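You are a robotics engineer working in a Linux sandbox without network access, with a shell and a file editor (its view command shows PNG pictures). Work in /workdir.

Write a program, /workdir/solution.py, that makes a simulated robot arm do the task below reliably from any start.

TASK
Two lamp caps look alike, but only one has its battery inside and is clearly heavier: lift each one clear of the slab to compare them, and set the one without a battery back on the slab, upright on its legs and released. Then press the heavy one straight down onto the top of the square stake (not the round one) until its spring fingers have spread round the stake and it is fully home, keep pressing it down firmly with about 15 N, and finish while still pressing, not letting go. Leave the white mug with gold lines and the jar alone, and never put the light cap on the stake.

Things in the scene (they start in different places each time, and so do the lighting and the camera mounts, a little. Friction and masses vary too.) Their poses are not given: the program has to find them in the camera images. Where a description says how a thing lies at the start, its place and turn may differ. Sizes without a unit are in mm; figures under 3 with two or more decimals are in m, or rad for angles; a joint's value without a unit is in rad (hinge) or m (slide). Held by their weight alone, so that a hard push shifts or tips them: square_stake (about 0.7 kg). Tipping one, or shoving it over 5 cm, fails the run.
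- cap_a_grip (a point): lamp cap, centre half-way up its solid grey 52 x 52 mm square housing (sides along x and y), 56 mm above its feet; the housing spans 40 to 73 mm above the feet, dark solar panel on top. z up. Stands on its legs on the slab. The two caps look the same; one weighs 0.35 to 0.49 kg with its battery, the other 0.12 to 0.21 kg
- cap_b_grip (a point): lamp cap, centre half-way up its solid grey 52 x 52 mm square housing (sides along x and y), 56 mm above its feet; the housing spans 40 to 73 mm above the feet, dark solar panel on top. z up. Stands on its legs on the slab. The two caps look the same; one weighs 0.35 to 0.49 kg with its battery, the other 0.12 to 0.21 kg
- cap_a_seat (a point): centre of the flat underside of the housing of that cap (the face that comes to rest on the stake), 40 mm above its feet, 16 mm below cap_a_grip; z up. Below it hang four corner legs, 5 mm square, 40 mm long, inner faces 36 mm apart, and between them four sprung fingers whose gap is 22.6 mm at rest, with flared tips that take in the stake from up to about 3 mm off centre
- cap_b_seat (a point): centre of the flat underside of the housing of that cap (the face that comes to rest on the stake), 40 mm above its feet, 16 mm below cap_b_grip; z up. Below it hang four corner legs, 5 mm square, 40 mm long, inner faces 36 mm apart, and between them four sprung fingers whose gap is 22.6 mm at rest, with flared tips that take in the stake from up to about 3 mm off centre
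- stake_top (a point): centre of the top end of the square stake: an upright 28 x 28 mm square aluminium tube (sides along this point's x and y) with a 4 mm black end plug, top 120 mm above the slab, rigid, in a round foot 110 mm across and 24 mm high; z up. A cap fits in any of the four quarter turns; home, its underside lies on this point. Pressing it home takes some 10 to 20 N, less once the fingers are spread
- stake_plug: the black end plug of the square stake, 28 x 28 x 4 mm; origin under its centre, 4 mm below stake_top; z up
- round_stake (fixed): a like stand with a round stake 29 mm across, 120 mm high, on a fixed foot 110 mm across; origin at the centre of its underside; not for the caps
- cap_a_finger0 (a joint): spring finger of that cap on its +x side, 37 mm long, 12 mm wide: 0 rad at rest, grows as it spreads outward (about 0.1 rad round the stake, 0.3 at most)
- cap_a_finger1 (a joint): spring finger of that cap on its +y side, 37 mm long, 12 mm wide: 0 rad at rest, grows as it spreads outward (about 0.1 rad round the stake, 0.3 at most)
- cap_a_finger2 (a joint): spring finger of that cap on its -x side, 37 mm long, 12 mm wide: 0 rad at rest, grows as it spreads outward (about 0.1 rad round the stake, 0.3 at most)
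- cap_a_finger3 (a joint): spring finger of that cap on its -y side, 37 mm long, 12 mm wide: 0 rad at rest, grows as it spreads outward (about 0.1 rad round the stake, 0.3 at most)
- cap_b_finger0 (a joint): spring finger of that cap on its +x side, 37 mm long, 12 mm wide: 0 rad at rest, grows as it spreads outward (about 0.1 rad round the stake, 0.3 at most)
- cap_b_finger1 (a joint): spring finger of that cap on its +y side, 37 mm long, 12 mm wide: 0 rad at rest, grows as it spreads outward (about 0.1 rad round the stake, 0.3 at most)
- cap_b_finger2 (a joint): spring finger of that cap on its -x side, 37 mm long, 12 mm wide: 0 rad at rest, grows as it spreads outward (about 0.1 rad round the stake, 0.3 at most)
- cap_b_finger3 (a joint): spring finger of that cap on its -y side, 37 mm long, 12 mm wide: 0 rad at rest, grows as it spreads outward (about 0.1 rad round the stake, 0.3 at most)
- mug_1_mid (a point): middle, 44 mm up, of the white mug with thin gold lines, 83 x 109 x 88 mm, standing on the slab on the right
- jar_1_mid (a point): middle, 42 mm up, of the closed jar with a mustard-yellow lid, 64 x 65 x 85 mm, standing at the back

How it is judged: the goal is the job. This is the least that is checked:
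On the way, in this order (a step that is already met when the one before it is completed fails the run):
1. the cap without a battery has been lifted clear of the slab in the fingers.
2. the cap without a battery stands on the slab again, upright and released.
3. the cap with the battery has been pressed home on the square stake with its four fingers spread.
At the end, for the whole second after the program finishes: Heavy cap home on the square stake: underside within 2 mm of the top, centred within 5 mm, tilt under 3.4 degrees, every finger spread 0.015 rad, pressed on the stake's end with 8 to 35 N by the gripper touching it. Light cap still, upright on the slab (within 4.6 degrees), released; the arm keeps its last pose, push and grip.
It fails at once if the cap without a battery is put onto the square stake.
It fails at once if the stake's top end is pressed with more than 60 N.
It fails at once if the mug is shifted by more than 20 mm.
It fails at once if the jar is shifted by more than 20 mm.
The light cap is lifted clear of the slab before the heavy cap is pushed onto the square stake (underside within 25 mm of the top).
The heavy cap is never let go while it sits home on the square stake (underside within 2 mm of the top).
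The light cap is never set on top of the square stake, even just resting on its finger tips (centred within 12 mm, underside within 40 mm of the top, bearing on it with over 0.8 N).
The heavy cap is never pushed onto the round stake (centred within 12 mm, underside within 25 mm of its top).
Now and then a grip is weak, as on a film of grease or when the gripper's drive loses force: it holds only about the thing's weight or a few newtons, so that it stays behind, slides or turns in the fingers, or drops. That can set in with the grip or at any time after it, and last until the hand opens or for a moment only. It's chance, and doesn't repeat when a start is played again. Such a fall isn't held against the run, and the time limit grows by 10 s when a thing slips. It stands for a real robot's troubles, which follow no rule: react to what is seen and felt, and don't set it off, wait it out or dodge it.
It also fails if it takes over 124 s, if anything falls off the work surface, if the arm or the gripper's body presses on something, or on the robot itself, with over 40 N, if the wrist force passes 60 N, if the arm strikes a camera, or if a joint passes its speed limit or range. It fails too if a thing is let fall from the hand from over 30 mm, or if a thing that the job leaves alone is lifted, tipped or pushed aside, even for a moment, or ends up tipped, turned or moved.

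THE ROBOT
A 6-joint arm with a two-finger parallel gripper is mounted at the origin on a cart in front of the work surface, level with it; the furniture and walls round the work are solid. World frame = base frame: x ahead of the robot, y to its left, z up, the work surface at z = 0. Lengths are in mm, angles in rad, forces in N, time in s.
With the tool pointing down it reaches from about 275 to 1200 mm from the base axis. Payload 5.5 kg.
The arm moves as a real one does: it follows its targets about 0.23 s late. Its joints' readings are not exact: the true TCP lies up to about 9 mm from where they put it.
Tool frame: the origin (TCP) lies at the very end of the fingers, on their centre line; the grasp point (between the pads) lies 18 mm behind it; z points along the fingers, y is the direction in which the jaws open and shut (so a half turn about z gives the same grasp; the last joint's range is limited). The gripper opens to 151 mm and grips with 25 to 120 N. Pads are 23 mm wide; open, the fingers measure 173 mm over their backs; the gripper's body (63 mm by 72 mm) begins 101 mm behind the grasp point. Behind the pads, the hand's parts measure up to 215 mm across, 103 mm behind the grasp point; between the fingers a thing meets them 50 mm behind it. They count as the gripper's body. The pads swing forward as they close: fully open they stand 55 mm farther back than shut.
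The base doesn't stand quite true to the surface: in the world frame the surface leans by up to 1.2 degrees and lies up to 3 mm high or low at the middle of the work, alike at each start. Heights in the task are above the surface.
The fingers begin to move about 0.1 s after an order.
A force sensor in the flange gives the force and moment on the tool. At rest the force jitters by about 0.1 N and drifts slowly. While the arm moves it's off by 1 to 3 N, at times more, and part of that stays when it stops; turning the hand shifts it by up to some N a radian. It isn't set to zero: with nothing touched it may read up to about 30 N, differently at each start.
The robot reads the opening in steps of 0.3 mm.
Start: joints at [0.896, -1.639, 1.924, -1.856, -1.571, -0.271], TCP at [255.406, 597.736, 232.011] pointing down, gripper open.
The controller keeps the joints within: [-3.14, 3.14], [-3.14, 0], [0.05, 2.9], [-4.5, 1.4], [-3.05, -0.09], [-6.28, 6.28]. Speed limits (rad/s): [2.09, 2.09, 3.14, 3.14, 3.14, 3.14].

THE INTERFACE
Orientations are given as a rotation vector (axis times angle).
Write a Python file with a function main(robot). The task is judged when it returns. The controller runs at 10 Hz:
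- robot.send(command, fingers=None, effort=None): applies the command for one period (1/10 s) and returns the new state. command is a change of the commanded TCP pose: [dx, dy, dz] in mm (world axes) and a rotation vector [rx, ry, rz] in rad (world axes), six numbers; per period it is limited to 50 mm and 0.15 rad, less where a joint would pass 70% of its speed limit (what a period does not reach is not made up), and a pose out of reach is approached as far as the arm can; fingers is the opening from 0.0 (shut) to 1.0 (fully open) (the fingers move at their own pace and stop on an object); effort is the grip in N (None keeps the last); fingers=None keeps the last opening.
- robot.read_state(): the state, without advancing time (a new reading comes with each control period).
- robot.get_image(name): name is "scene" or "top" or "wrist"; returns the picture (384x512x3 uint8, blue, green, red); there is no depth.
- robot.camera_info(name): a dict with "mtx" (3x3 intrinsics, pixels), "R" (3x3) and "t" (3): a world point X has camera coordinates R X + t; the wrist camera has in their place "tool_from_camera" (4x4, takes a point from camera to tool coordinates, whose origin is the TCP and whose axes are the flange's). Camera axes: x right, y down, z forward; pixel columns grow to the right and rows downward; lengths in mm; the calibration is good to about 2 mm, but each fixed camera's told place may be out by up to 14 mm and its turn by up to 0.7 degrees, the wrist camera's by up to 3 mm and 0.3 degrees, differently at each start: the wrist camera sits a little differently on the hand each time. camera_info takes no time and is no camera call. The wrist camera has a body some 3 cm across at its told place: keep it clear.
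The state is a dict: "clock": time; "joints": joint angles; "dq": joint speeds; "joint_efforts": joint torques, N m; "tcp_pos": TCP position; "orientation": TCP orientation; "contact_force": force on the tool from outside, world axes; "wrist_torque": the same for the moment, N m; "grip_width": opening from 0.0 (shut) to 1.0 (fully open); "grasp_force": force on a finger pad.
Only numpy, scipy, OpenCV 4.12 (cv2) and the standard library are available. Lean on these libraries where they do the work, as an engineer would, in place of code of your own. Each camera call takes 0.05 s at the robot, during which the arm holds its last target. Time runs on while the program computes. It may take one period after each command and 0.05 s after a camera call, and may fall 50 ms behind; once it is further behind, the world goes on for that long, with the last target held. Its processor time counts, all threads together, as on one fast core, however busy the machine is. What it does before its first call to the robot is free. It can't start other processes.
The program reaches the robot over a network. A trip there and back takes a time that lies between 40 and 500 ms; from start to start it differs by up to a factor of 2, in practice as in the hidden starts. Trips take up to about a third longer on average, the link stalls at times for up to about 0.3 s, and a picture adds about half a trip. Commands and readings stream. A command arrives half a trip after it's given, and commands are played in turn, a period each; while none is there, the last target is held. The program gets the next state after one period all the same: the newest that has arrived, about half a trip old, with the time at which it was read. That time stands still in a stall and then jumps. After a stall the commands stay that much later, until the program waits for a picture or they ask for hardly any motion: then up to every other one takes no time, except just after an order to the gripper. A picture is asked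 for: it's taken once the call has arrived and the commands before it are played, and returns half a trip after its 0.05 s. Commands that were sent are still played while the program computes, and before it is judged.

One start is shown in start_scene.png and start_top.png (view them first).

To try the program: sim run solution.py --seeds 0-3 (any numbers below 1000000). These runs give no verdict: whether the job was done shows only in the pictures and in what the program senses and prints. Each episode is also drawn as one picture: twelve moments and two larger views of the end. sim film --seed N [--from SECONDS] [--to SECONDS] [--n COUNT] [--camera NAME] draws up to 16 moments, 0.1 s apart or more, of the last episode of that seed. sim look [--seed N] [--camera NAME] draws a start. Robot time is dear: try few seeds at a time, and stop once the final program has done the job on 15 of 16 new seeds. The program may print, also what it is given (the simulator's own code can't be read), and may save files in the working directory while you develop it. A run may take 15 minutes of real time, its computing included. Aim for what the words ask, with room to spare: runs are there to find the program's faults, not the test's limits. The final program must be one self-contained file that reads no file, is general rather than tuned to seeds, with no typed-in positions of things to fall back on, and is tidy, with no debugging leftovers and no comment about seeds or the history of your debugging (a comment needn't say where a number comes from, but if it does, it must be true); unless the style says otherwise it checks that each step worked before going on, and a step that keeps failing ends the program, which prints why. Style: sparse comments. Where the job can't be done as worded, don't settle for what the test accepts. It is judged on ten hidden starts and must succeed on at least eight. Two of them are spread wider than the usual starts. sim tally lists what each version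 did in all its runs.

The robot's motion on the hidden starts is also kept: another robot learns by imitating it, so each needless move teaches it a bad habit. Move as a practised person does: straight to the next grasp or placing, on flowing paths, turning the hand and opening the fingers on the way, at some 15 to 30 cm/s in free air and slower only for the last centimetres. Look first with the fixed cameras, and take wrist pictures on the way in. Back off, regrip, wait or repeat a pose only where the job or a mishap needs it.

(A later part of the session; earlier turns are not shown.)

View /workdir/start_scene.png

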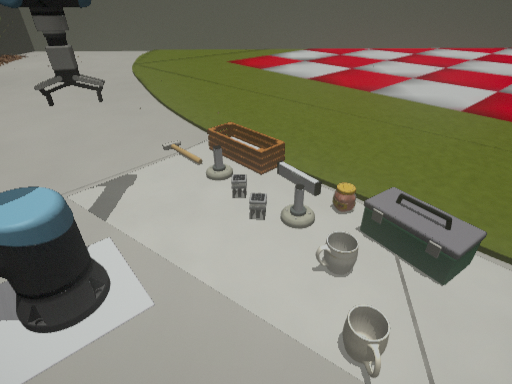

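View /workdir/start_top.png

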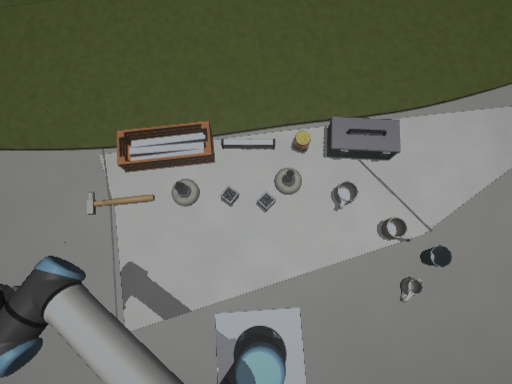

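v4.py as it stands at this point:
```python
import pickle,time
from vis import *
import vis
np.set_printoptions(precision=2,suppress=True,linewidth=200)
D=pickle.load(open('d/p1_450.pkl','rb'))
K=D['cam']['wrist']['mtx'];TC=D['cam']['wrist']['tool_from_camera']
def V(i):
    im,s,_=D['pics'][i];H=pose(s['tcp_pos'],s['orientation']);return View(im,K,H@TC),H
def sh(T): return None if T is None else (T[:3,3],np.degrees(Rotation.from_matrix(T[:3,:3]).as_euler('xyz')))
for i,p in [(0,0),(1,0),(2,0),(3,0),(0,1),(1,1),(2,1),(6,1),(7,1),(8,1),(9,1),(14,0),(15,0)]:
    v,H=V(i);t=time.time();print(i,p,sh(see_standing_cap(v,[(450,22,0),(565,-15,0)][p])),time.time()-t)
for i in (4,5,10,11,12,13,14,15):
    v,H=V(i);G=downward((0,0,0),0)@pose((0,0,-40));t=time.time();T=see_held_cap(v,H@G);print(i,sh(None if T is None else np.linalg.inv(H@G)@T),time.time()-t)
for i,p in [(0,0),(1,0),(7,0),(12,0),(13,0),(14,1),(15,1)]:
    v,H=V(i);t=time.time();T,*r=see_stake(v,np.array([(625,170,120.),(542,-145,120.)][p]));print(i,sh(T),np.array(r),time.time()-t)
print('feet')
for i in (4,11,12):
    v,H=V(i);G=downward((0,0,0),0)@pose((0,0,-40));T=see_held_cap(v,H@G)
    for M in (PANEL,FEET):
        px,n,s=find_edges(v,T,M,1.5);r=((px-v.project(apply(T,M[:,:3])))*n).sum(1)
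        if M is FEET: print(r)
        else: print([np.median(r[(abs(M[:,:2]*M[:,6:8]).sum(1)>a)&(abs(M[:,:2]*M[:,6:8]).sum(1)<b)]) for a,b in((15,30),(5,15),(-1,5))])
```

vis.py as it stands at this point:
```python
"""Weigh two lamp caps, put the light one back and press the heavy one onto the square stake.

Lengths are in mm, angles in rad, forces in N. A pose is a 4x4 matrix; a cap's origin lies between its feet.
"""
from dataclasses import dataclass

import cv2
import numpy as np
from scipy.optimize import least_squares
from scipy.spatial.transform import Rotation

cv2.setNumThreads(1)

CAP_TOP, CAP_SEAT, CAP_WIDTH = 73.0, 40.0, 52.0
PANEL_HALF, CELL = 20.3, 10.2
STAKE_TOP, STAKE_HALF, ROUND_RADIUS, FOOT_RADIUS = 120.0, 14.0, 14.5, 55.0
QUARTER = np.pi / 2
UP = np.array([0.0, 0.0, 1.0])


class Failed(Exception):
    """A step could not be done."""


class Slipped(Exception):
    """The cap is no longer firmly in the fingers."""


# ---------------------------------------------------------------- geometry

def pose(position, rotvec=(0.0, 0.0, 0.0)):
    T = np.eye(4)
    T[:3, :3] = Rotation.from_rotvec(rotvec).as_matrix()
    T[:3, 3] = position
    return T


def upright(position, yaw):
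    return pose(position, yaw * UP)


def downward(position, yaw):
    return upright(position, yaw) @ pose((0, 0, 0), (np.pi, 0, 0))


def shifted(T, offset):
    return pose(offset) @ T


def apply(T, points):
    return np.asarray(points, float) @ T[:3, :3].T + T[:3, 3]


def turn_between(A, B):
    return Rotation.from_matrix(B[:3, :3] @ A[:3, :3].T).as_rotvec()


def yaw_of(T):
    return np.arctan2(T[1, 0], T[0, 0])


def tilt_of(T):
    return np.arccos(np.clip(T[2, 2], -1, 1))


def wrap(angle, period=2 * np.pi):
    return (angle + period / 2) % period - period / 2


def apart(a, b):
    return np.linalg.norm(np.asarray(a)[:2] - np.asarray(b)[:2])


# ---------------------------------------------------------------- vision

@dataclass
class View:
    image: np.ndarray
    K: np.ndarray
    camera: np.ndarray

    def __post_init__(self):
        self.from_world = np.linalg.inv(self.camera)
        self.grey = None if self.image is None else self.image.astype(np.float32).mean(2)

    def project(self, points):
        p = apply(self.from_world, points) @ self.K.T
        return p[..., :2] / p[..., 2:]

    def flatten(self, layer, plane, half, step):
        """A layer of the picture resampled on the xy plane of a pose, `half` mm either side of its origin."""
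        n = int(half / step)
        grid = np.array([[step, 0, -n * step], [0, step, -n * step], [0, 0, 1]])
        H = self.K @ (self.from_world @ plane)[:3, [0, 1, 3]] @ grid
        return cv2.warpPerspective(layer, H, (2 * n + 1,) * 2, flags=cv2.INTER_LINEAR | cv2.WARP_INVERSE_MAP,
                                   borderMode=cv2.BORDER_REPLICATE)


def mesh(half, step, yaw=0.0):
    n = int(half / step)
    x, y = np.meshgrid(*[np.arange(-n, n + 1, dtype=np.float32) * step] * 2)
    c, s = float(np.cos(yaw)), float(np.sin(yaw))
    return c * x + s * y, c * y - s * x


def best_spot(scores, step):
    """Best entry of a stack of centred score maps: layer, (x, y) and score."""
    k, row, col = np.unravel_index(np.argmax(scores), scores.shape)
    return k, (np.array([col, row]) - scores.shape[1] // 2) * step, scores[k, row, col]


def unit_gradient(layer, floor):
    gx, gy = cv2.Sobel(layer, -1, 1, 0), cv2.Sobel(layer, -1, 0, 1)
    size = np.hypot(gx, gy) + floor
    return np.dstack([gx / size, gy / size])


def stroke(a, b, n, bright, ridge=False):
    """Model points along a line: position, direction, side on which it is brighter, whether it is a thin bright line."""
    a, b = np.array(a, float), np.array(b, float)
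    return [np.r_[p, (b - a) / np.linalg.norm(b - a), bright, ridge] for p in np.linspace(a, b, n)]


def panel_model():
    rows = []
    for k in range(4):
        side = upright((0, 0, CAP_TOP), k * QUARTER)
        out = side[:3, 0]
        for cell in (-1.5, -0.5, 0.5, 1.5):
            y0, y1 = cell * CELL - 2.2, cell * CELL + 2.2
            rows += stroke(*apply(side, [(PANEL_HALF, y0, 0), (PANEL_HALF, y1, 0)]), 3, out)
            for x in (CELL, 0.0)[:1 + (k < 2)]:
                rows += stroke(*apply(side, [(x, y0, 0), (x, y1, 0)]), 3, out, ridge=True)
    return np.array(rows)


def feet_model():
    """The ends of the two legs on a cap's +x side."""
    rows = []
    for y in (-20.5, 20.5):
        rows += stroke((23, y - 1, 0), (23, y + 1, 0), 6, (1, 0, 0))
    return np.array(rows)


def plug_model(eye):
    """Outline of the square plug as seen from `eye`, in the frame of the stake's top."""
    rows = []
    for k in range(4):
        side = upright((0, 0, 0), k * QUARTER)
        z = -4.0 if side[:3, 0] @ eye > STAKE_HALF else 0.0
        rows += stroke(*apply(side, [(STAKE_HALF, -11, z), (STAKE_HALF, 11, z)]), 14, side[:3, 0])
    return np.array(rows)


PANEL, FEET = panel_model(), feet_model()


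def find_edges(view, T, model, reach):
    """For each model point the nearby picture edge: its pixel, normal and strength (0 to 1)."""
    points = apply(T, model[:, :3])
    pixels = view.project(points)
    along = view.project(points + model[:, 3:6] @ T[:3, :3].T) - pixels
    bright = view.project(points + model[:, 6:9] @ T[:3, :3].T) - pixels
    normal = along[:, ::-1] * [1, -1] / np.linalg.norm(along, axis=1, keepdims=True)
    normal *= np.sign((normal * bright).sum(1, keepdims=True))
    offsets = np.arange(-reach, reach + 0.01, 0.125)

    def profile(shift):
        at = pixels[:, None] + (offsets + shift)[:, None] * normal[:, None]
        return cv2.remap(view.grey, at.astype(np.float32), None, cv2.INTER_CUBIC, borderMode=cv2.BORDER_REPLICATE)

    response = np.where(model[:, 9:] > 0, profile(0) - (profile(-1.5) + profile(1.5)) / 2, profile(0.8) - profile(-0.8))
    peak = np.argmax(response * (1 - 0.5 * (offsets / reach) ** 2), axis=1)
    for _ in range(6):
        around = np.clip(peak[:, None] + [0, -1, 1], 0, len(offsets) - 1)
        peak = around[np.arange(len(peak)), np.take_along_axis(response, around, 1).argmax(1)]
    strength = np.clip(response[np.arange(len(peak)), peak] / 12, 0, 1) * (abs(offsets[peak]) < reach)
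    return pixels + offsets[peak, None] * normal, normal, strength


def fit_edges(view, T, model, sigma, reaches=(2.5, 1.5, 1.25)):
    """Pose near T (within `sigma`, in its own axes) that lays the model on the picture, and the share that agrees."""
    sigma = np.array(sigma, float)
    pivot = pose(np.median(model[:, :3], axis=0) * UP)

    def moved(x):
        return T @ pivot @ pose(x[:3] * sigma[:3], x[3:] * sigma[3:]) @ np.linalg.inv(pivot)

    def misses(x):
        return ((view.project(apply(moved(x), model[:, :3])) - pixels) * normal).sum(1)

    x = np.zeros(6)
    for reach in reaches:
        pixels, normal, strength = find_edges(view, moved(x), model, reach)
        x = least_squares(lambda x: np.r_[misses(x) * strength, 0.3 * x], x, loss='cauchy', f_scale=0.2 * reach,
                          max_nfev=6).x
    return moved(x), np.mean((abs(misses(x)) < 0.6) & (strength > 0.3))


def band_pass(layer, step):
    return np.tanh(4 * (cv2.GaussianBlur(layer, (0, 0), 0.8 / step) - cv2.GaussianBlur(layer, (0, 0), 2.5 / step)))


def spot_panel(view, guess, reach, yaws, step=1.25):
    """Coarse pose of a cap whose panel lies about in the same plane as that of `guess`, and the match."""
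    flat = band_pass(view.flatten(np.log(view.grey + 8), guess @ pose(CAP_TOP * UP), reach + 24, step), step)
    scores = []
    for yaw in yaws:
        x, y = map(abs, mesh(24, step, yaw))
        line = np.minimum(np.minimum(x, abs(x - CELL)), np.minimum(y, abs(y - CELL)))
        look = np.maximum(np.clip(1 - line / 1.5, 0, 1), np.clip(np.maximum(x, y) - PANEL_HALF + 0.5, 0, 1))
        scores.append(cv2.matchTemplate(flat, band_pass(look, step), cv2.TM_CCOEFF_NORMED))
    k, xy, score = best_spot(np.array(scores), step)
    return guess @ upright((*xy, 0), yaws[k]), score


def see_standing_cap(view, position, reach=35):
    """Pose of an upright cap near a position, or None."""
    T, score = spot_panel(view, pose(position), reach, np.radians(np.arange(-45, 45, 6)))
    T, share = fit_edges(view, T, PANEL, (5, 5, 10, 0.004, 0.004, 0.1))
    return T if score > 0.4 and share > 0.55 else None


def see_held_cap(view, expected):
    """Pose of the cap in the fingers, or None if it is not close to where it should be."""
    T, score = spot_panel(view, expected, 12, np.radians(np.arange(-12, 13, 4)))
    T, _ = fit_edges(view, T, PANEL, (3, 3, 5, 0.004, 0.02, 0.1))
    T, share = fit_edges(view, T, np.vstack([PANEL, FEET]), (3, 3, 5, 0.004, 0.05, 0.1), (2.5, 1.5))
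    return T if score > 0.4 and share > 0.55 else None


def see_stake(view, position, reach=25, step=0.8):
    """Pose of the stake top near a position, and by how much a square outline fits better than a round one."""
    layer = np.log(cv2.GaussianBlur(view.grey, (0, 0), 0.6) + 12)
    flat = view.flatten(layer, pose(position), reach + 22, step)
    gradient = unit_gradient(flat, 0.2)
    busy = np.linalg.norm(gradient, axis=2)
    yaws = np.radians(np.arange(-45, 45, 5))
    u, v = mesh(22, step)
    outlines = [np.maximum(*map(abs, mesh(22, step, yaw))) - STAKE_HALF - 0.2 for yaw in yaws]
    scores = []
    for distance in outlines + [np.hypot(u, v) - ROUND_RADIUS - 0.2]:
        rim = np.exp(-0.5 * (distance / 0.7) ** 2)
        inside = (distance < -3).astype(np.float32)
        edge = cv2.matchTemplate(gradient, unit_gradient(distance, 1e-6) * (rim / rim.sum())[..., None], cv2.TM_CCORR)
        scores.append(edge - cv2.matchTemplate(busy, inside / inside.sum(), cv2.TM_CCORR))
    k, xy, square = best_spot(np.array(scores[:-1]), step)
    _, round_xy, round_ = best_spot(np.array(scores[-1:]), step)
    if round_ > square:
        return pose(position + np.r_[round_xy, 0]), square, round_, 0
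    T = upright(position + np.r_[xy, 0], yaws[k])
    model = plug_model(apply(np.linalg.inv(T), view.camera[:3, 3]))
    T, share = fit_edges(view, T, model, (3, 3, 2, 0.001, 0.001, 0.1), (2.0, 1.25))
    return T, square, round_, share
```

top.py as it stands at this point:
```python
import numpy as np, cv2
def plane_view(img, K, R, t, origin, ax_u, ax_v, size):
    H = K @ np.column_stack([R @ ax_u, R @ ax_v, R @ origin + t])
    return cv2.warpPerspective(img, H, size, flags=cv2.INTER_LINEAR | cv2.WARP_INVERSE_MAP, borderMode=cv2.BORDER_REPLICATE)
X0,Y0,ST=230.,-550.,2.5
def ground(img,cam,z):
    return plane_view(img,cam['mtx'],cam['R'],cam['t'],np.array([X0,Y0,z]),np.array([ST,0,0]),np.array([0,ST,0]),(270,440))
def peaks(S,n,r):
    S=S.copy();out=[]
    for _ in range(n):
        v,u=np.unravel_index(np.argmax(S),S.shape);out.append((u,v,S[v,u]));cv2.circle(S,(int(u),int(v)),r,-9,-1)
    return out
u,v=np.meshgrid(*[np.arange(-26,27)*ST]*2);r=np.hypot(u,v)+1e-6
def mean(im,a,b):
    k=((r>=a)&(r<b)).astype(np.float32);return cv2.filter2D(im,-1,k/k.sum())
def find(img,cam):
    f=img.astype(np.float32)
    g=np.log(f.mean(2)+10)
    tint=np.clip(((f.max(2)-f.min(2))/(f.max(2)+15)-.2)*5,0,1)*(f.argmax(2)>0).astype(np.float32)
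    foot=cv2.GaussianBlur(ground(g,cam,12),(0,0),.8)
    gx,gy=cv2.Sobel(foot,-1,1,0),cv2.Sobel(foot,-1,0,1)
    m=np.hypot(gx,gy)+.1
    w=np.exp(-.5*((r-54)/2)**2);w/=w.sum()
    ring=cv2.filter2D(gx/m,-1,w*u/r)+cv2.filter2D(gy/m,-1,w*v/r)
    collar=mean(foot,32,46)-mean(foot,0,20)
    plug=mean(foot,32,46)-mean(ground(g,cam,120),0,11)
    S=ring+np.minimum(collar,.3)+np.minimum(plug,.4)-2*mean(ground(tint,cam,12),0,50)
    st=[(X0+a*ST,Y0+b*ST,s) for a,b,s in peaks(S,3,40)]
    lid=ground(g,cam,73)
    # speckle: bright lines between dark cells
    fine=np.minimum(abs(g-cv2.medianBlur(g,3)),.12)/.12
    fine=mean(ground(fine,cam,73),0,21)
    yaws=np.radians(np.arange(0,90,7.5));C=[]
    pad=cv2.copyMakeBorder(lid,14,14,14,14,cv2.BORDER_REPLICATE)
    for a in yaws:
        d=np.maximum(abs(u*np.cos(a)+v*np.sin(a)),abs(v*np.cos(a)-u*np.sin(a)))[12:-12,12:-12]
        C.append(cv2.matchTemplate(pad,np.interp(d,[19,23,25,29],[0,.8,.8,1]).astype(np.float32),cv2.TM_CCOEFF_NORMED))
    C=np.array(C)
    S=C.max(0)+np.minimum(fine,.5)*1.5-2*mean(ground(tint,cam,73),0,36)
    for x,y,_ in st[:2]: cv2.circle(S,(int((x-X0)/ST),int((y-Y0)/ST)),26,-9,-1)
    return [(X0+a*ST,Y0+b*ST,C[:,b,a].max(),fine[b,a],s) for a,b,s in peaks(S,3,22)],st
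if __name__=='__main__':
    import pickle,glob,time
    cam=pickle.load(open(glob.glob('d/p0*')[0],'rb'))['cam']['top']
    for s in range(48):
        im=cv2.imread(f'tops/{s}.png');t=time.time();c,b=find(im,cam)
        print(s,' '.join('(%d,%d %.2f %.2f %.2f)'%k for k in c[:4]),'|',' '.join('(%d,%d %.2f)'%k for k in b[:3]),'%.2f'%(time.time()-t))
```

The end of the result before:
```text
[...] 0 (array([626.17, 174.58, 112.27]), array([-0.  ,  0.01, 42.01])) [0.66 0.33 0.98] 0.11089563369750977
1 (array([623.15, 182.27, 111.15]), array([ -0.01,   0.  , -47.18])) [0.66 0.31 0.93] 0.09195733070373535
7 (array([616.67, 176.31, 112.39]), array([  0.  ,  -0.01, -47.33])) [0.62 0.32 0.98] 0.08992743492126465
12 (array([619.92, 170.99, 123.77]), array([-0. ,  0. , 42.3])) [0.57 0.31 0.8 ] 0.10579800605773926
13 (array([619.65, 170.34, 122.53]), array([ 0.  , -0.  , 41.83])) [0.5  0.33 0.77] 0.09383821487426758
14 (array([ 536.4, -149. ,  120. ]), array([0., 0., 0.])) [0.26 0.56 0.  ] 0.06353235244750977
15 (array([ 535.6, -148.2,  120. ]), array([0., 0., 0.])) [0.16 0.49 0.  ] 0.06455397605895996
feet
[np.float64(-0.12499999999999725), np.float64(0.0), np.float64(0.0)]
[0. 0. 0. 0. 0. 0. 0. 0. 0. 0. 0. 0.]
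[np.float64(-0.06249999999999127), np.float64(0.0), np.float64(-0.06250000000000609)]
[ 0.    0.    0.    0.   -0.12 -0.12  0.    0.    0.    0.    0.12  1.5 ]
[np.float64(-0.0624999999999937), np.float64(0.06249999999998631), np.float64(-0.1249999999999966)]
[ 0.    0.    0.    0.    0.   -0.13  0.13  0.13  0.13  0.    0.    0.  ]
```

```bash
cd /workdir; sed -i 's/PANEL_HALF, CELL = 20.3, 10.2/PANEL_HALF, CELL = 20.0, 10.0/' vis.py; python3 v4.py; cat > v5.py <<'E'
import pickle,numpy as np
np.set_printoptions(precision=3,suppress=True,linewidth=200)
D=pickle.load(open('d/p1_450.pkl','rb'));L=D['log']
c=np.array([l['cmd'] for l in L]);p=np.array([l['tcp_pos'] for l in L]);t=np.array([l['clock'] for l in L])
d=np.diff(c,axis=0,prepend=c[:1]);A=[];b=[]
for i in range(14,len(L)):
    if t[i]<25 and np.all(abs(np.diff(t[i-12:i+1])-.1)<.03):
        for k in (1,2):A.append(d[i-12:i+1,k][::-1]);b.append(c[i,k]-p[i,k])
A=np.array(A);b=np.array(b);from scipy.optimize import nnls
w=nnls(A,b)[0];print(w,w.sum(),np.std(A@w-b))
for i in range(1,len(L)):
    if t[i]-t[i-1]>.4 and L[i]['tag']=='hover': print(t[i],d[i-8:i][::-1,:2].T)
E
python3 v5.py
```

```text
0 0 (array([443.48,  15.3 ,   1.88]), array([  0.01,  -0.04, -42.77])) 0.059137582778930664
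1 0 (array([442.43,  19.21,   3.27]), array([  0.01,  -0.02, -42.1 ])) 0.05608677864074707
2 0 (array([442.57,  19.07,   3.21]), array([  0.05,  -0.01, -42.02])) 0.0566403865814209
3 0 (array([443.91,  17.4 ,   3.77]), array([ -0.03,  -1.82, -41.94])) 0.06829977035522461
0 1 (array([561.13, -19.24,   6.04]), array([-0.02,  0.01,  2.73])) 0.05269980430603027
1 1 (array([560.36, -13.69,   6.47]), array([-0.01,  0.01,  3.59])) 0.058073997497558594
2 1 (array([560.25, -13.82,   5.71]), array([-0.02,  0.01,  3.54])) 0.06543278694152832
6 1 (array([568.88, -19.36,   2.94]), array([0.01, 0.02, 7.86])) 0.06658124923706055
7 1 (array([559.12, -16.87,   5.18]), array([0.  , 0.01, 3.53])) 0.04854989051818848
8 1 (array([559.12, -17.01,   4.03]), array([ 0.02, -0.01,  3.45])) 0.05414438247680664
9 1 (array([559.5 , -16.98,   5.72]), array([-0.02, -0.04,  3.38])) 0.058655738830566406
14 0 (array([443.73,  22.53,   1.5 ]), array([ -0.05,  -0.05, -41.87])) 0.05496072769165039
15 0 (array([443.96,  22.36,   1.94]), array([ -0.05,  -0.01, -41.96])) 0.06643390655517578
4 (array([-2.25, -0.88,  3.22]), array([ 0.03, -1.13,  0.21])) 0.09424591064453125
5 None 0.08911252021789551
10 (array([-5.71, -0.42,  4.74]), array([ 0.  , -0.25, -4.76])) 0.08877420425415039
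11 (array([-5.39, -0.38,  4.68]), array([ 0.07, -0.52, -4.77])) 0.07168912887573242
12 (array([-5.41, -0.33,  4.8 ]), array([ 0.09, -0.45, -4.81])) 0.07938432693481445
13 (array([-5.49, -0.35,  4.53]), array([ 0.1 , -0.47, -4.8 ])) 0.07851910591125488
14 (array([-5.4 , -0.39,  4.82]), array([ 0.04, -0.48, -4.82])) 0.07493257522583008
15 (array([-5.61, -0.36,  4.63]), array([ 0.07, -0.38, -4.61])) 0.08262348175048828
0 (array([626.17, 174.58, 112.27]), array([-0.  ,  0.01, 42.01])) [0.66 0.33 0.98] 0.09636425971984863
1 (array([623.15, 182.27, 111.15]), array([ -0.01,   0.  , -47.18])) [0.66 0.31 0.93] 0.08579301834106445
7 (array([616.67, 176.31, 112.39]), array([  0.  ,  -0.01, -47.33])) [0.62 0.32 0.98] 0.08902907371520996
12 (array([619.92, 170.99, 123.77]), array([-0. ,  0. , 42.3])) [0.57 0.31 0.8 ] 0.09178900718688965
13 (array([619.65, 170.34, 122.53]), array([ 0.  , -0.  , 41.83])) [0.5  0.33 0.77] 0.08622980117797852
14 (array([ 536.4, -149. ,  120. ]), array([0., 0., 0.])) [0.26 0.56 0.  ] 0.06409025192260742
15 (array([ 535.6, -148.2,  120. ]), array([0., 0., 0.])) [0.16 0.49 0.  ] 0.05324697494506836
feet
[np.float64(0.0), np.float64(0.1250000000000097), np.float64(0.0)]
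[0. 0. 0. 0. 0. 0. 0. 0. 0. 0. 0. 0.]
[np.float64(0.0), np.float64(0.12500000000001174), np.float64(0.0)]
[ 0.    0.    0.   -0.12 -0.13 -0.13  0.    0.    0.    0.12  1.5   1.5 ]
[np.float64(-0.0624999999999912), np.float64(0.12499999999998937), np.float64(-0.12499999999997502)]
[ 0.    0.    0.    0.   -0.12 -0.12  0.12  0.12  0.    0.12  0.    0.  ]
[0.745 1.441 0.621 1.22  0.287 0.488 0.    0.058 0.027 0.    0.    0.    0.   ] 4.888636568875862 0.39499601223758024
5.45 [[  0.272   0.8     1.303   1.783   2.239   2.671   3.079   3.463]
 [ -0.804  -2.364  -3.853  -5.272  -6.619  -7.895  -9.101 -10.236]]
19.4333 [[ 2.263  6.256  9.45  11.846 13.443 14.242 14.242 13.443]
 [-0.738 -2.04  -3.082 -3.863 -4.384 -4.644 -4.644 -4.384]]
```

```bash
cd /workdir; python3 - <<'E'
s=open('vis.py').read()
s=s.replace('''        x = least_squares(lambda x: np.r_[misses(x) * strength, 0.3 * x], x, loss='cauchy', f_scale=0.2 * reach,
                          max_nfev=6).x
''','''        for _ in range(2):
            weight = strength / np.hypot(1, misses(x) / (0.2 * reach))
            x = least_squares(lambda x: np.r_[misses(x) * weight, 0.5 * x], x, max_nfev=2, x_scale=10).x
''')
s=s.replace("z = -4.0 if","z = -0.7 if")
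s=s.replace("        return pose(position + np.r_[round_xy, 0]), square, round_, 0","        return pose(position + np.r_[round_xy, 0]), square, round_")
s=s.replace("    T, share = fit_edges(view, T, model, (3, 3, 2, 0.001, 0.001, 0.1), (2.0, 1.25))\n    return T, square, round_, share",
"    return fit_edges(view, T, model, (3, 3, 1.5, 0.001, 0.001, 0.1), (2.0, 1.25))[0], square, round_")
s=s.replace("and by how much a square outline fits better than a round one","and how well a square and a round outline fit it")
s+='''

class Overview:
    """The work area in the top camera's picture."""
    CENTRE, HALF, STEP = np.array([600.0, 0.0]), 500, 2.5

    def __init__(self, view):
        self.view = view
        colour = view.image.astype(np.float32)
        self.shade = np.log(view.grey + 10)
        saturation = np.ptp(colour, axis=2) / (colour.max(2) + 15)
        self.tint = np.clip(5 * saturation - 1, 0, 1) * (colour.argmax(2) > 0).astype(np.float32)
        self.speckle = np.minimum(abs(self.shade - cv2.medianBlur(self.shade, 3)) / 0.12, 1)

    def level(self, layer, z):
        return self.view.flatten(layer, pose((*self.CENTRE, z)), self.HALF, self.STEP)

    def ring_mean(self, layer, inner, outer):
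        r = np.hypot(*mesh(outer, self.STEP))
        ring = ((r >= inner) & (r <= outer)).astype(np.float32)
        return cv2.filter2D(layer, -1, ring / ring.sum())

    def best_two(self, scores, spacing, taken=()):
        x, y = mesh(self.HALF, self.STEP)
        found = []
        for _ in range(2):
            for p in [*taken, *(f[1] for f in found)]:
                scores = np.where(np.hypot(x + self.CENTRE[0] - p[0], y + self.CENTRE[1] - p[1]) < spacing, -9, scores)
            k, xy, score = best_spot(scores, self.STEP)
            found.append((k, self.CENTRE + xy, score))
        return found

    def stands(self):
        """Round, smooth, colourless feet with a dark collar and a dark plug above."""
        foot = cv2.GaussianBlur(self.level(self.shade, 12), (0, 0), 0.8)
        x, y = mesh(62, self.STEP)
        r = np.hypot(x, y) + 1e-6
        rim = np.exp(-0.5 * ((r - FOOT_RADIUS + 1) / 2) ** 2)
        gx, gy = cv2.split(unit_gradient(foot, 0.1))
        score = (cv2.filter2D(gx, -1, rim * x / r) + cv2.filter2D(gy, -1, rim * y / r)) / rim.sum()
        disc = self.ring_mean(foot, 32, 46)
        score += np.minimum(disc - self.ring_mean(foot, 0, 20), 0.3)
        score += np.minimum(disc - self.ring_mean(self.level(self.shade, STAKE_TOP), 0, 11), 0.4)
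        score -= self.ring_mean(self.level(2 * self.tint + self.speckle, 12), 0, 44)
        return [xy for _, xy, s in self.best_two(score[None], 95) if s > 0.6]

    def caps(self, stands):
        """Dark, speckled, colourless squares with plain slab round them."""
        lid = cv2.copyMakeBorder(self.level(self.shade, CAP_TOP), *[14] * 4, cv2.BORDER_REPLICATE)
        yaws = np.radians(np.arange(0, 90, 9))
        looks = [np.interp(np.maximum(*map(abs, mesh(35, self.STEP, yaw))), [19, 23, 25, 29], [0, 0.8, 0.8, 1])
                 for yaw in yaws]
        score = np.array([cv2.matchTemplate(lid, look.astype(np.float32), cv2.TM_CCOEFF_NORMED) for look in looks])
        speckle, tint = self.level(self.speckle, CAP_TOP), self.level(self.tint, CAP_TOP)
        score += 1.5 * np.minimum(self.ring_mean(speckle, 0, 21), 0.5) - 2 * self.ring_mean(tint, 0, 45)
        score -= self.ring_mean(speckle, 42, 62)
        return [upright((*xy, 0), yaws[k]) for k, xy, s in self.best_two(score, 65, stands) if s > 0.9]

    def clutter(self, centre, yaw):
        """Share of the fingers' room on either side of a cap that is taken by something bright or coloured."""
        plane = upright((*centre[:2], CAP_TOP), yaw)
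        shade, tint = (self.view.flatten(layer, plane, 150, self.STEP) for layer in (self.shade, self.tint))
        x, y = map(abs, mesh(150, self.STEP))
        taken = (shade > np.percentile(shade, 75) + 0.12) | (tint > 0.5)
        return taken[(x < 25) & (y > 40) & (y < 80)].mean()
'''
open('vis.py','w').write(s)
E
cat > ctl.py <<'E'


# ---------------------------------------------------------------- arm

PERIOD = 0.1
MAX_OPENING = 151.0
SPEED, ACCELERATION = 260.0, 600.0
MM_PER_RAD = 190.0
LAG = np.array([1.0, 0.7, 0.35, 0.16, 0.07, 0.03])  # share of each of the latest steps that the arm has yet to make


def rounded(points, radius):
    """Dense path along a polyline with its corners rounded off."""
    points = [p for i, p in enumerate(points) if i == 0 or np.linalg.norm(p - points[i - 1]) > 0.01]
    legs = np.linalg.norm(np.diff(points, axis=0), axis=1)
    path = [points[0]]
    t = np.linspace(0, 1, 16)[:, None]
    for i in range(1, len(points) - 1):
        before = min(radius / legs[i - 1], 1.0 if i == 1 else 0.5)
        after = min(radius / legs[i], 1.0 if i == len(points) - 2 else 0.5)
        a, b = points[i] + before * (points[i - 1] - points[i]), points[i] + after * (points[i + 1] - points[i])
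        path += list((1 - t) ** 2 * a + 2 * t * (1 - t) * points[i] + t ** 2 * b)
    return np.array(path + [points[-1]])


class Arm:
    def __init__(self, robot):
        self.robot = robot
        self.state = robot.read_state()
        self.target = pose(self.state['tcp_pos'], self.state['orientation'])
        self.recent = np.zeros((len(LAG), 6))
        self.wrist = robot.camera_info('wrist')
        self.watch = None

    @property
    def position(self):
        return self.target[:3, 3]

    @property
    def opening(self):
        return self.state['grip_width'] * MAX_OPENING

    @property
    def force(self):
        return self.state['contact_force']

    def step(self, target=None, opening=None, effort=None):
        target = self.target if target is None else target
        change = np.r_[target[:3, 3] - self.position, turn_between(self.target, target)]
        self.state = self.robot.send(change, None if opening is None else opening / MAX_OPENING, effort)
        self.target = target
        self.recent = np.vstack([change, self.recent[:-1]])
        if self.watch:
            self.watch()

    def hold(self, periods):
        """Stay put; returns the mean force."""
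        forces = []
        for _ in range(periods):
            self.step()
            forces.append(self.force)
        return np.mean(forces, axis=0)

    def settle(self):
        """Wait until the readings show the arm at rest on its target."""
        for _ in range(20):
            if np.linalg.norm(self.state['tcp_pos'] - self.position) < 2 and abs(self.state['dq']).max() < 0.006:
                return
            self.step()

    def move(self, goal, via=(), speed=SPEED, radius=70.0, opening=None, turn_above=-np.inf):
        """One flowing motion past the via points, turning only where the TCP is above `turn_above`."""
        start, turn = self.target, turn_between(self.target, goal)
        path = rounded([np.array(p, float) for p in (self.position, *via, goal[:3, 3])], radius)
        along = np.r_[0, np.cumsum(np.linalg.norm(np.diff(path, axis=0), axis=1) + 1e-6)]
        path = np.column_stack([np.interp(np.linspace(0, along[-1], 200), along, c) for c in path.T])
        free = gaussian_filter1d((path[1:, 2] > turn_above) + 1e-6, 5)
        share = np.r_[0, np.cumsum(free)] / free.sum()
        ds = np.hypot(along[-1] / 199, np.diff(share) * np.linalg.norm(turn) * MM_PER_RAD)
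        s = np.r_[0, np.cumsum(ds)]
        v = np.minimum(speed, np.sqrt(np.minimum(2 * s, 1.2 * (s[-1] - s)) * ACCELERATION))
        time = np.r_[0, np.cumsum(2 * ds / (v[1:] + v[:-1]))]
        for t in np.linspace(0, time[-1], int(np.ceil(time[-1] / PERIOD)) + 1)[1:]:
            T = pose((0, 0, 0), turn * np.interp(t, time, share)) @ start
            T[:3, 3] = [np.interp(t, time, c) for c in path.T]
            self.step(T, opening)
            opening = None

    def view_from(self, hand, image=None):
        return View(image, self.wrist['mtx'], hand @ self.wrist['tool_from_camera'])

    def look(self):
        """A wrist picture and the hand's pose when it was taken."""
        behind = LAG @ self.recent
        hand = pose((0, 0, 0), -behind[3:]) @ self.target
        hand[:3, 3] = self.position - behind[:3]
        image = self.robot.get_image('wrist')
        self.state = self.robot.read_state()
        self.recent[:] = 0
        return self.view_from(hand, image), hand

    def can_see(self, hand, point, size):
        """Whether a thing would be inside the wrist picture and not behind the open hand."""
        view = self.view_from(hand)
        u, v = view.project(point)
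        r = size * view.K[0, 0] / apply(view.from_world, point)[2]
        return r < u < 512 - r and r < v < 384 - r and (v + r < 200 or u + r < 150 or (abs(u - 297) < 25 and v < 230))


# ---------------------------------------------------------------- job

OPEN, GRIP = 84.0, 80.0
GRASP_HEIGHT = 36.0
LIFT = 35.0
TRAVEL_HEIGHT = 160.0
STAKE_IN_VIEW = np.array([45.0, -12.0, 0.0])  # tool-frame offset at which the stake shows beside the held cap
PRESS = 15.0
TRIES = 4


@dataclass(eq=False)
class Cap:
    pose: np.ndarray
    sure: bool = False
    weight: float = 0.0


@dataclass(eq=False)
class Stake:
    pose: np.ndarray
    squareness: float = 0.0
    yaw_known: bool = False

    @property
    def top(self):
        return self.pose[:3, 3]


class Job:
    def __init__(self, robot):
        self.robot = robot
        self.arm = Arm(robot)
        self.overview = self.look_from_top()
        stands = self.overview.stands()
        self.stakes = [Stake(pose((*xy, STAKE_TOP))) for xy in stands]
        self.caps = [Cap(T) for T in self.overview.caps(stands)]
        if len(self.stakes) < 2 or len(self.caps) < 2:
            raise Failed('the top camera does not show two caps and two stakes')
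        self.slab = None
        self.held = None  # pose of the gripped cap in the tool frame
        self.picked_at = None

    def run(self):
        first, second = sorted(self.caps, key=lambda cap: apart(cap.pose[:3, 3], self.arm.position))
        for _ in range(2):
            self.retry(self.weigh, first)
            self.put_down(first)
            self.retry(self.weigh, second)
            print(f'weights: {first.weight:.1f} N and {second.weight:.1f} N')
            if abs(first.weight - second.weight) > 0.8:
                break
            self.put_down(second)
            first, second = second, first
        else:
            raise Failed('the two caps feel equally heavy')
        if first.weight > second.weight:
            self.put_down(second)
        self.retry(self.mount, max(self.caps, key=lambda cap: cap.weight))

    def retry(self, step, cap):
        for _ in range(TRIES):
            try:
                return step(cap)
            except Slipped as why:
                print(f'slip: {why}')
                self.recover(cap)
        raise Failed('the cap keeps slipping out of the fingers')

    # ---- looking

    def look_from_top(self):
        info = self.robot.camera_info('top')
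        from_world = np.vstack([np.column_stack([info['R'], info['t']]), [0, 0, 0, 1]])
        return Overview(View(self.robot.get_image('top'), info['mtx'], np.linalg.inv(from_world)))

    @property
    def square(self):
        return max(self.stakes, key=lambda stake: stake.squareness)

    def stakes_to_see(self):
        if abs(self.stakes[0].squareness - self.stakes[1].squareness) < 0.12:
            return self.stakes
        return [] if self.square.yaw_known else [self.square]

    def note_stake(self, stake, view):
        T, square, round_ = see_stake(view, np.r_[stake.top[:2], self.slab + STAKE_TOP])
        if max(square, round_) < 0.3:
            return False
        stake.squareness += square - round_
        if square > round_ or stake is not self.square:
            stake.pose, stake.yaw_known = T, square > round_
        return square > round_

    def grasp_yaws(self, cap):
        """The hand's four possible turns at a cap, each with a cost in mm of travel."""
        centre = cap.pose[:3, 3]
        now = yaw_of(self.arm.target)
        things = [(s.top, 22) for s in self.stakes] + [(c.pose[:3, 3], 25) for c in self.caps if c is not cap]
        options = []
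        for k in range(4):
            yaw = now + wrap(yaw_of(cap.pose) + k * QUARTER - now)
            cost = 100 * abs(yaw - now) + 2000 * self.overview.clutter(centre, yaw)
            for point, radius in things:
                local = abs(apply(np.linalg.inv(upright(centre, yaw)), point)[:2])
                room = np.linalg.norm(np.maximum(local - [25, OPEN / 2 + 32], 0)) - radius
                cost += 15 * max(0, 20 - room)
            if abs(self.arm.state['joints'][5] - (yaw - now)) < 4.5:
                options.append((cost, yaw))
        return options

    def viewpoint(self, cap):
        """Hand pose on the way to a cap from which it shows, and if it costs little a stake yet to be seen."""
        centre, here = cap.pose[:3, 3], self.arm.position
        wanted = self.stakes_to_see()
        above = np.r_[centre[:2], TRAVEL_HEIGHT]
        offsets = np.array([(x, y, z) for x in range(-150, 151, 30) for y in range(-150, 151, 30) for z in (0, 35, 70)])
        start = np.r_[here[:2], max(here[2], TRAVEL_HEIGHT)]
        detours = np.linalg.norm(above + offsets - start, axis=1) + 1.3 * np.linalg.norm(offsets, axis=1)
        best = (np.inf, None)
        for cost, yaw in sorted(self.grasp_yaws(cap))[:2]:
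            hand = downward(above, yaw)
            for i in np.argsort(detours):
                if cost + detours[i] >= best[0]:
                    break
                trial = hand.copy()
                trial[:3, 3] += offsets[i]
                if self.arm.can_see(trial, centre + CAP_TOP * UP, 55):
                    blind = wanted and not any(self.arm.can_see(trial, s.top, 45) for s in wanted)
                    best = min(best, (cost + detours[i] + 130 * bool(blind), trial), key=lambda b: b[0])
        return best[1]

    def sight(self, cap):
        """Fix a cap's pose with a wrist picture on the way to it."""
        self.travel(self.viewpoint(cap))
        view, hand = self.arm.look()
        T = see_standing_cap(view, cap.pose[:3, 3])
        if T is None:
            self.travel(downward(np.r_[cap.pose[:2, 3], TRAVEL_HEIGHT + 40], yaw_of(hand)))
            view, hand = self.arm.look()
            T = see_standing_cap(view, cap.pose[:3, 3], 60)
        if T is None:
            raise Failed('a cap is not to be seen where it should stand')
        if self.slab is None:
            error = T[:3, 3] - cap.pose[:3, 3]
            for thing in self.caps + self.stakes:
                thing.pose = shifted(thing.pose, error)
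            self.slab = T[2, 3]
        cap.pose, cap.sure = T, True
        for stake in self.stakes_to_see():
            if self.arm.can_see(hand, stake.top, 28):
                self.note_stake(stake, view)

    def check_held(self, view, hand):
        """Update the cap's pose in the hand from a picture; returns how far it has slid along the fingers."""
        T = see_held_cap(view, hand @ self.held)
        if T is None:
            raise Slipped('the cap is not where it was gripped')
        before, self.held = self.held, np.linalg.inv(hand) @ T
        if tilt_of(T) > 0.06:
            raise Slipped('the cap has turned in the fingers')
        return self.held[2, 3] - before[2, 3]

    # ---- handling

    def travel(self, goal, height=TRAVEL_HEIGHT, opening=OPEN):
        """Go over the stakes' tops to a pose, leaving and entering the space between them vertically."""
        here, there = self.arm.position, goal[:3, 3]
        via = [np.r_[p[:2], height] for p in (here, there) if p[2] < height - 10]
        if apart(here, there) < 12 and np.linalg.norm(turn_between(self.arm.target, goal)) < 0.2:
            via = []
        self.arm.move(goal, via, opening=opening, turn_above=height - 45)

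    def feel_grip(self):
        if self.arm.opening < CAP_WIDTH - 8:
            raise Slipped('the fingers are empty')
        if self.arm.state['grasp_force'] < 0.4 * GRIP:
            raise Slipped('the grip has lost its force')

    def close(self):
        """Grip; returns the force read just before the pads touched."""
        arm = self.arm
        free = [arm.force]
        arm.step(opening=0.0, effort=GRIP)
        for _ in range(25):
            if arm.state['grasp_force'] > 0.4 * GRIP:
                break
            if arm.opening > CAP_WIDTH + 8:
                free.append(arm.force)
            arm.step()
        self.feel_grip()
        if arm.opening > CAP_WIDTH + 8:
            raise Slipped('the fingers have not met the flats of the cap')
        arm.watch = self.feel_grip
        return np.mean(free[-3:], axis=0)

    def release(self):
        arm = self.arm
        arm.watch = self.held = None
        arm.step(opening=OPEN)
        arm.hold(2)

    def pick(self, cap):
        """Grip a standing cap; returns the force on the empty hand there."""
        arm = self.arm
        if cap.sure:
            yaw = min(self.grasp_yaws(cap))[1]
        else:
            self.sight(cap)
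            yaw = yaw_of(arm.target) + wrap(yaw_of(cap.pose) - yaw_of(arm.target), QUARTER)
        self.picked_at = downward(cap.pose[:3, 3] + GRASP_HEIGHT * UP, yaw)
        self.travel(self.picked_at)
        arm.hold(2)
        self.held = downward(GRASP_HEIGHT * UP, 0)
        return self.close()

    def weigh(self, cap):
        arm = self.arm
        empty = self.pick(cap)
        arm.move(shifted(self.picked_at, LIFT * UP), speed=90)
        arm.hold(1)
        slid = self.check_held(*arm.look())
        arm.settle()
        cap.weight = empty[2] - arm.hold(4)[2]
        if slid > 6:
            raise Slipped('the cap has slid down in the fingers')
        self.picked_at = shifted(self.picked_at, np.clip(slid, 0, None) * (slid > 3) * UP)

    def put_down(self, cap):
        arm = self.arm
        arm.watch = None
        hanging = arm.force[2]
        arm.move(shifted(self.picked_at, 1.0 * UP), speed=90)
        for _ in range(40):
            if arm.force[2] - hanging > cap.weight + 1 or arm.opening < CAP_WIDTH - 8:
                break
            arm.step(shifted(arm.target, -0.3 * UP))
        standing = arm.target @ self.held
        self.release()
        T = see_standing_cap(arm.look()[0], standing[:3, 3], 15)
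        if T is None:
            raise Failed('the cap does not stand where it was put down')
        cap.pose = T

    def recover(self, cap):
        arm = self.arm
        arm.watch = None
        if arm.opening > CAP_WIDTH - 8:
            self.travel(shifted(self.picked_at, 2 * UP), TRAVEL_HEIGHT + CAP_SEAT, None)
            arm.settle()
        self.release()
        cap.sure = False

    # ---- the stake

    def over_stake(self, stake, yaw, gap):
        """Hand pose that has the cap's legs in line with the stake and its underside `gap` above the top."""
        hand = downward((0, 0, 0), yaw)
        tips, seat = apply(hand @ self.held, [8 * UP, CAP_SEAT * UP])
        return shifted(hand, stake.top + [-tips[0], -tips[1], gap - seat[2]])

    def matching_yaw(self, stake):
        now = yaw_of(self.arm.target)
        if not stake.yaw_known:
            return now
        return now + wrap(yaw_of(stake.pose) - yaw_of(self.arm.target @ self.held), QUARTER)

    def line_up(self):
        """Bring the held cap beside the square stake's top and measure the two in one picture."""
        arm = self.arm
        for _ in range(TRIES):
            stake = self.square
            yaw = self.matching_yaw(stake)
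            goal = self.over_stake(stake, yaw, CAP_SEAT + 22)
            goal = shifted(goal, -goal[:3, :3] @ STAKE_IN_VIEW)
            self.travel(goal, goal[2, 3] + 5, None)
            arm.hold(2)
            view, hand = arm.look()
            if abs(self.check_held(view, hand)) > 6:
                raise Slipped('the cap has slid in the fingers')
            if self.note_stake(stake, view) and abs(self.matching_yaw(stake) - yaw) < 0.2:
                return stake
        raise Failed('the square stake is not to be made out')

    def mount(self, cap):
        arm = self.arm
        if self.held is None:
            self.pick(cap)
        stake = self.line_up()
        hanging = arm.force.copy()
        give = (arm.position - arm.state['tcp_pos']) / cap.weight
        print('give', give, 'held', self.held[:3, 3], stake.top)
        home = self.over_stake(stake, self.matching_yaw(stake), 0)
        arm.move(shifted(home, 44 * UP), [np.r_[home[:2, 3], arm.position[2]]], speed=120, radius=14)
        z = 44.0
        side = np.zeros(2)
        push = 0.0
        firm = 0
        for _ in range(200):
            f = arm.force - hanging
            gap = arm.state['tcp_pos'][2] - home[2, 3]
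            push += 0.5 * (f[2] - push)
            side += 0.004 * f[:2]
            z -= 0.4
            z = max(z, gap - 2.5)
            arm.step(shifted(home, np.r_[side - give[:2] * push, z]))
            print('P %.2f %.1f %.2f' % (arm.state['clock'], z, gap), f.round(1), side.round(2), arm.state['wrist_torque'].round(2))
            firm = firm + 1 if gap < 10 and f[2] > 20 else 0
            if firm > 5:
                break
        print(self.check_held(*arm.look()))


def main(robot):
    try:
        Job(robot).run()
    except Failed as why:
        print(f'Stopped: {why}')
E
sed -i 's/^from scipy.optimize/from scipy.ndimage import gaussian_filter1d\nfrom scipy.optimize/' vis.py
cat > tail_dev.py <<'E'


import pickle as _pk, traceback as _tb
_main = main
class _Rec:
    def __init__(s, r): s.r = r; s.log = []; s.pics = []
    def __getattr__(s, n): return getattr(s.r, n)
    def send(s, c, f=None, e=None):
        st = s.r.send(c, f, e); s.log.append(dict(st, cmd=np.array(c), f=f)); return st
    def get_image(s, n):
        im = s.r.get_image(n); s.pics.append((n, im, s.r.read_state(), len(s.log))); return im
_calls = []
def _wrap(name):
    fn = globals()[name]
    def g(view, *a):
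        out = fn(view, *a); _calls.append((name, view.image, view.K, view.camera, a, out)); return out
    globals()[name] = g
for _n in ('see_standing_cap', 'see_held_cap', 'see_stake'): _wrap(_n)
def main(robot):
    np.set_printoptions(precision=3, suppress=True, linewidth=200)
    r = _Rec(robot)
    try: _main(r)
    except Exception: print(_tb.format_exc())
    key = int(r.pics[0][1].sum()) % 1000000
    print('key', key)
    _pk.dump(dict(log=r.log, pics=r.pics, calls=_calls, cam={n: robot.camera_info(n) for n in ('top', 'wrist')}), open('d/r_%d.pkl' % key, 'wb'))
E
cat > build.sh <<'E'
cat vis.py ctl.py > solution.py; cat solution.py tail_dev.py > dev.py
E
sh build.sh; cat > t_top.py <<'E'
from solution import *
import solution,pickle,glob,time
cam=pickle.load(open(glob.glob('d/p0*')[0],'rb'))['cam']['top']
W=np.linalg.inv(np.vstack([np.column_stack([cam['R'],cam['t']]),[0,0,0,1]]))
def b3(self,scores,spacing,taken=()):
    x,y=mesh(self.HALF,self.STEP);found=[]
    for _ in range(3):
        for p in [*taken,*(f[1] for f in found)]: scores=np.where(np.hypot(x+self.CENTRE[0]-p[0],y+self.CENTRE[1]-p[1])<spacing,-9,scores)
        k,xy,s=best_spot(scores,self.STEP);found.append((k,self.CENTRE+xy,s))
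    print(' '.join('(%d,%d %.2f)'%(*f[1],f[2]) for f in found),end=' | ');return found[:2]
Overview.best_two=b3
for s in range(48):
    t=time.time();o=Overview(View(cv2.imread(f'tops/{s}.png'),cam['mtx'],W));print(s,end=' ');c=o.caps(o.stands())
    print([round(float(o.clutter(T[:3,3],yaw_of(T)+k*QUARTER)),2) for T in c for k in (0,1)],'%.2f'%(time.time()-t))
E
python3 t_top.py
```

```text
0 (625,170 1.32) (542,-145 1.28) (230,142 0.72) | (450,22 1.49) (565,-15 1.43) (782,-107 0.92) | [0.0, 0.0, 0.0, 0.0] 0.37
1 (592,297 1.21) (692,-167 1.19) (102,17 0.76) | (415,300 1.56) (507,-25 1.54) (847,-400 1.00) | [0.0, 0.0, 0.0, 0.0] 0.28
2 (642,180 1.29) (697,-75 1.21) (495,190 0.81) | (540,-132 1.53) (510,205 1.38) (795,-97 0.98) | [0.0, 0.0, 0.0, 0.0] 0.29
3 (582,-77 1.34) (622,177 1.34) (232,442 0.82) | (492,177 1.40) (552,-200 1.36) (832,-417 0.95) | [0.0, 0.0, 0.0, 0.0] 0.27
4 (502,322 1.29) (642,-35 1.28) (485,120 0.66) | (492,105 1.59) (392,-212 1.59) (727,-490 0.90) | [0.0, 0.0, 0.0, 0.0] 0.31
5 (665,127 1.38) (625,-25 1.36) (465,-500 0.80) | (467,257 1.53) (410,-225 1.48) (725,-490 0.95) | [0.0, 0.0, 0.0, 0.0] 0.35
6 (597,202 1.26) (632,-7 1.23) (100,35 0.82) | (470,-7 1.48) (482,145 1.47) (822,-410 0.93) | [0.0, 0.0, 0.0, 0.0] 0.30
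7 (547,-42 1.10) (610,267 1.08) (257,392 0.80) | (415,-170 1.52) (540,162 1.51) (757,-297 1.12) | [0.0, 0.0, 0.0, 0.0] 0.33
8 (527,2 1.38) (625,210 1.36) (177,375 0.79) | (627,-220 1.45) (425,252 1.45) (850,-412 1.02) | [0.0, 0.0, 0.0, 0.0] 0.34
9 (705,-42 1.38) (605,72 1.34) (212,395 0.77) | (487,-5 1.43) (547,177 1.37) (785,-440 1.12) | [0.0, 0.0, 0.0, 0.0] 0.36
10 (587,-92 1.40) (680,117 1.28) (100,32 0.78) | (455,-62 1.54) (585,200 1.43) (817,-492 0.96) | [0.0, 0.0, 0.0, 0.0] 0.28
11 (542,75 1.27) (510,-305 1.14) (322,197 0.72) | (392,-182 1.59) (367,250 1.51) (790,-417 0.92) | [0.0, 0.0, 0.0, 0.0] 0.31
12 (707,-50 1.33) (650,77 1.32) (405,-500 0.74) | (382,285 1.55) (495,-80 1.46) (730,-310 0.97) | [0.0, 0.0, 0.0, 0.0] 0.26
13 (705,32 1.27) (632,-220 1.22) (100,5 0.77) | (480,-17 1.61) (552,185 1.53) (850,-425 0.97) | [0.0, 0.0, 0.0, 0.0] 0.27
14 (562,277 1.13) (572,-235 0.90) (105,40 0.74) | (530,-2 1.60) (520,180 1.60) (807,-417 0.98) | [0.0, 0.0, 0.0, 0.0] 0.33
15 (642,82 1.27) (597,-282 1.19) (772,-330 0.77) | (435,170 1.52) (427,-170 1.46) (792,-487 0.92) | [0.0, 0.0, 0.0, 0.0] 0.26
16 (597,235 1.30) (657,-72 1.29) (110,75 0.75) | (540,-155 1.45) (585,102 1.40) (810,-420 1.13) | [0.0, 0.0, 0.0, 0.0] 0.31
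17 (722,55 1.25) (637,-80 1.22) (100,2 0.77) | (510,-107 1.50) (627,120 1.38) (842,-415 0.96) | [0.0, 0.0, 0.0, 0.0] 0.33
18 (610,0 1.40) (660,190 1.39) (105,-5 0.89) | (587,-150 1.59) (447,207 1.43) (792,-427 0.90) | [0.0, 0.0, 0.0, 0.0] 0.32
19 (667,-112 1.38) (667,130 1.35) (407,-500 0.75) | (545,130 1.60) (467,-45 1.60) (812,-400 0.92) | [0.0, 0.0, 0.0, 0.0] 0.35
20 (652,-245 1.14) (582,277 0.92) (787,-82 0.79) | (512,65 1.55) (447,-227 1.33) (785,-82 0.85) | [0.0, 0.0, 0.0, 0.0] 0.32
21 (617,77 1.37) (642,-112 1.33) (735,-290 0.76) | (500,-95 1.42) (522,182 1.40) (692,-492 0.97) | [0.0, 0.0, 0.0, 0.0] 0.34
22 (677,65 1.39) (527,-255 1.39) (110,12 0.78) | (435,-150 1.64) (540,157 1.46) (792,-412 0.94) | [0.0, 0.0, 0.0, 0.0] 0.35
23 (655,-92 1.06) (707,87 0.97) (100,50 0.75) | (487,-117 1.61) (610,220 1.52) (255,157 0.96) | [0.0, 0.0, 0.0, 0.0] 0.33
24 (605,-67 1.08) (612,100 1.08) (100,5 0.73) | (520,200 1.36) (500,-167 1.30) (832,-430 1.18) | [0.0, 0.0, 0.0, 0.0] 0.37
25 (592,-160 1.13) (632,300 0.87) (100,35 0.79) | (510,160 1.58) (482,-87 1.36) (212,-487 0.97) | [0.0, 0.0, 0.0, 0.0] 0.38
26 (700,-137 1.35) (665,272 1.32) (100,35 0.81) | (430,-195 1.61) (525,212 1.52) (795,-415 0.91) | [0.0, 0.0, 0.0, 0.0] 0.35
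27 (600,-235 1.35) (680,125 1.33) (445,-472 0.90) | (480,30 1.56) (542,240 1.50) (817,-395 1.05) | [0.0, 0.0, 0.0, 0.0] 0.34
28 (675,12 1.21) (547,105 1.19) (540,-290 0.70) | (465,322 1.41) (562,-90 1.37) (845,-495 1.09) | [0.0, 0.0, 0.0, 0.0] 0.33
29 (607,92 1.38) (682,-55 1.37) (750,-315 0.68) | (455,207 1.59) (537,-102 1.59) (715,-322 0.86) | [0.0, 0.0, 0.0, 0.0] 0.31
30 (577,-45 1.33) (645,112 1.27) (642,-330 0.89) | (507,177 1.50) (492,-117 1.49) (820,-415 1.07) | [0.0, 0.0, 0.0, 0.0] 0.33
31 (622,85 1.33) (690,-247 1.14) (595,-342 0.77) | (502,35 1.32) (540,-132 1.30) (847,-380 1.22) | [0.0, 0.0, 0.0, 0.0] 0.35
32 (622,115 1.36) (712,-130 1.31) (477,-500 0.72) | (512,220 1.57) (515,-160 1.52) (742,-497 1.07) | [0.0, 0.0, 0.0, 0.0] 0.37
33 (697,42 1.29) (612,-187 1.28) (492,72 0.80) | (382,-185 1.61) (505,60 1.60) (750,-432 0.93) | [0.0, 0.0, 0.0, 0.0] 0.35
34 (632,197 1.29) (582,-210 1.23) (100,7 0.80) | (430,227 1.50) (465,-125 1.48) (847,-410 0.88) | [0.0, 0.0, 0.0, 0.0] 0.38
35 (597,175 1.37) (592,-120 1.31) (110,15 0.80) | (440,-277 1.51) (472,70 1.50) (787,-90 0.96) | [0.0, 0.0, 0.0, 0.0] 0.36
36 (655,232 1.37) (662,-110 1.36) (707,-342 0.76) | (520,77 1.52) (567,-175 1.47) (785,-430 0.93) | [0.0, 0.0, 0.0, 0.0] 0.37
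37 (565,97 1.27) (692,-115 1.26) (535,272 0.65) | (525,-165 1.58) (550,280 1.44) (332,465 0.97) | [0.0, 0.0, 0.0, 0.01] 0.39
38 (657,77 1.28) (565,-110 1.26) (537,115 0.73) | (382,-282 1.61) (550,107 1.42) (762,-117 0.91) | [0.0, 0.0, 0.0, 0.0] 0.33
39 (577,102 1.34) (595,-135 1.30) (105,-7 0.86) | (462,-157 1.64) (480,205 1.51) (805,-92 0.93) | [0.0, 0.0, 0.0, 0.0] 0.34
40 (627,62 1.21) (527,-267 1.17) (105,112 0.78) | (465,-115 1.53) (460,217 1.31) (402,500 1.07) | [0.0, 0.0, 0.0, 0.0] 0.37
41 (585,-192 1.39) (540,217 1.36) (180,280 0.76) | (522,-52 1.47) (392,252 1.43) (712,-317 0.78) | [0.0, 0.0, 0.0, 0.0] 0.31
42 (625,-222 1.26) (640,237 1.21) (590,95 0.77) | (505,-10 1.39) (582,102 1.30) (770,-412 0.99) | [0.0, 0.0, 0.0, 0.0] 0.31
43 (657,177 1.34) (670,-245 1.25) (870,-312 0.70) | (505,-17 1.60) (470,-252 1.45) (832,-407 0.97) | [0.0, 0.0, 0.0, 0.0] 0.31
44 (612,195 1.28) (630,-60 1.28) (102,-17 0.80) | (517,97 1.60) (460,-177 1.58) (740,-327 0.96) | [0.0, 0.0, 0.0, 0.0] 0.34
45 (570,-175 1.25) (610,77 1.20) (530,-412 0.74) | (510,165 1.57) (510,-5 1.56) (807,-395 0.97) | [0.0, 0.0, 0.0, 0.0] 0.32
46 (612,222 1.23) (692,-102 1.20) (110,27 0.82) | (607,112 1.57) (515,-142 1.48) (757,-330 0.97) | [0.0, 0.0, 0.0, 0.0] 0.37
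47 (657,222 1.31) (692,-217 1.21) (110,67 0.81) | (555,-145 1.53) (462,170 1.47) (805,-447 0.96) | [0.0, 0.0, 0.0, 0.0] 0.33
```

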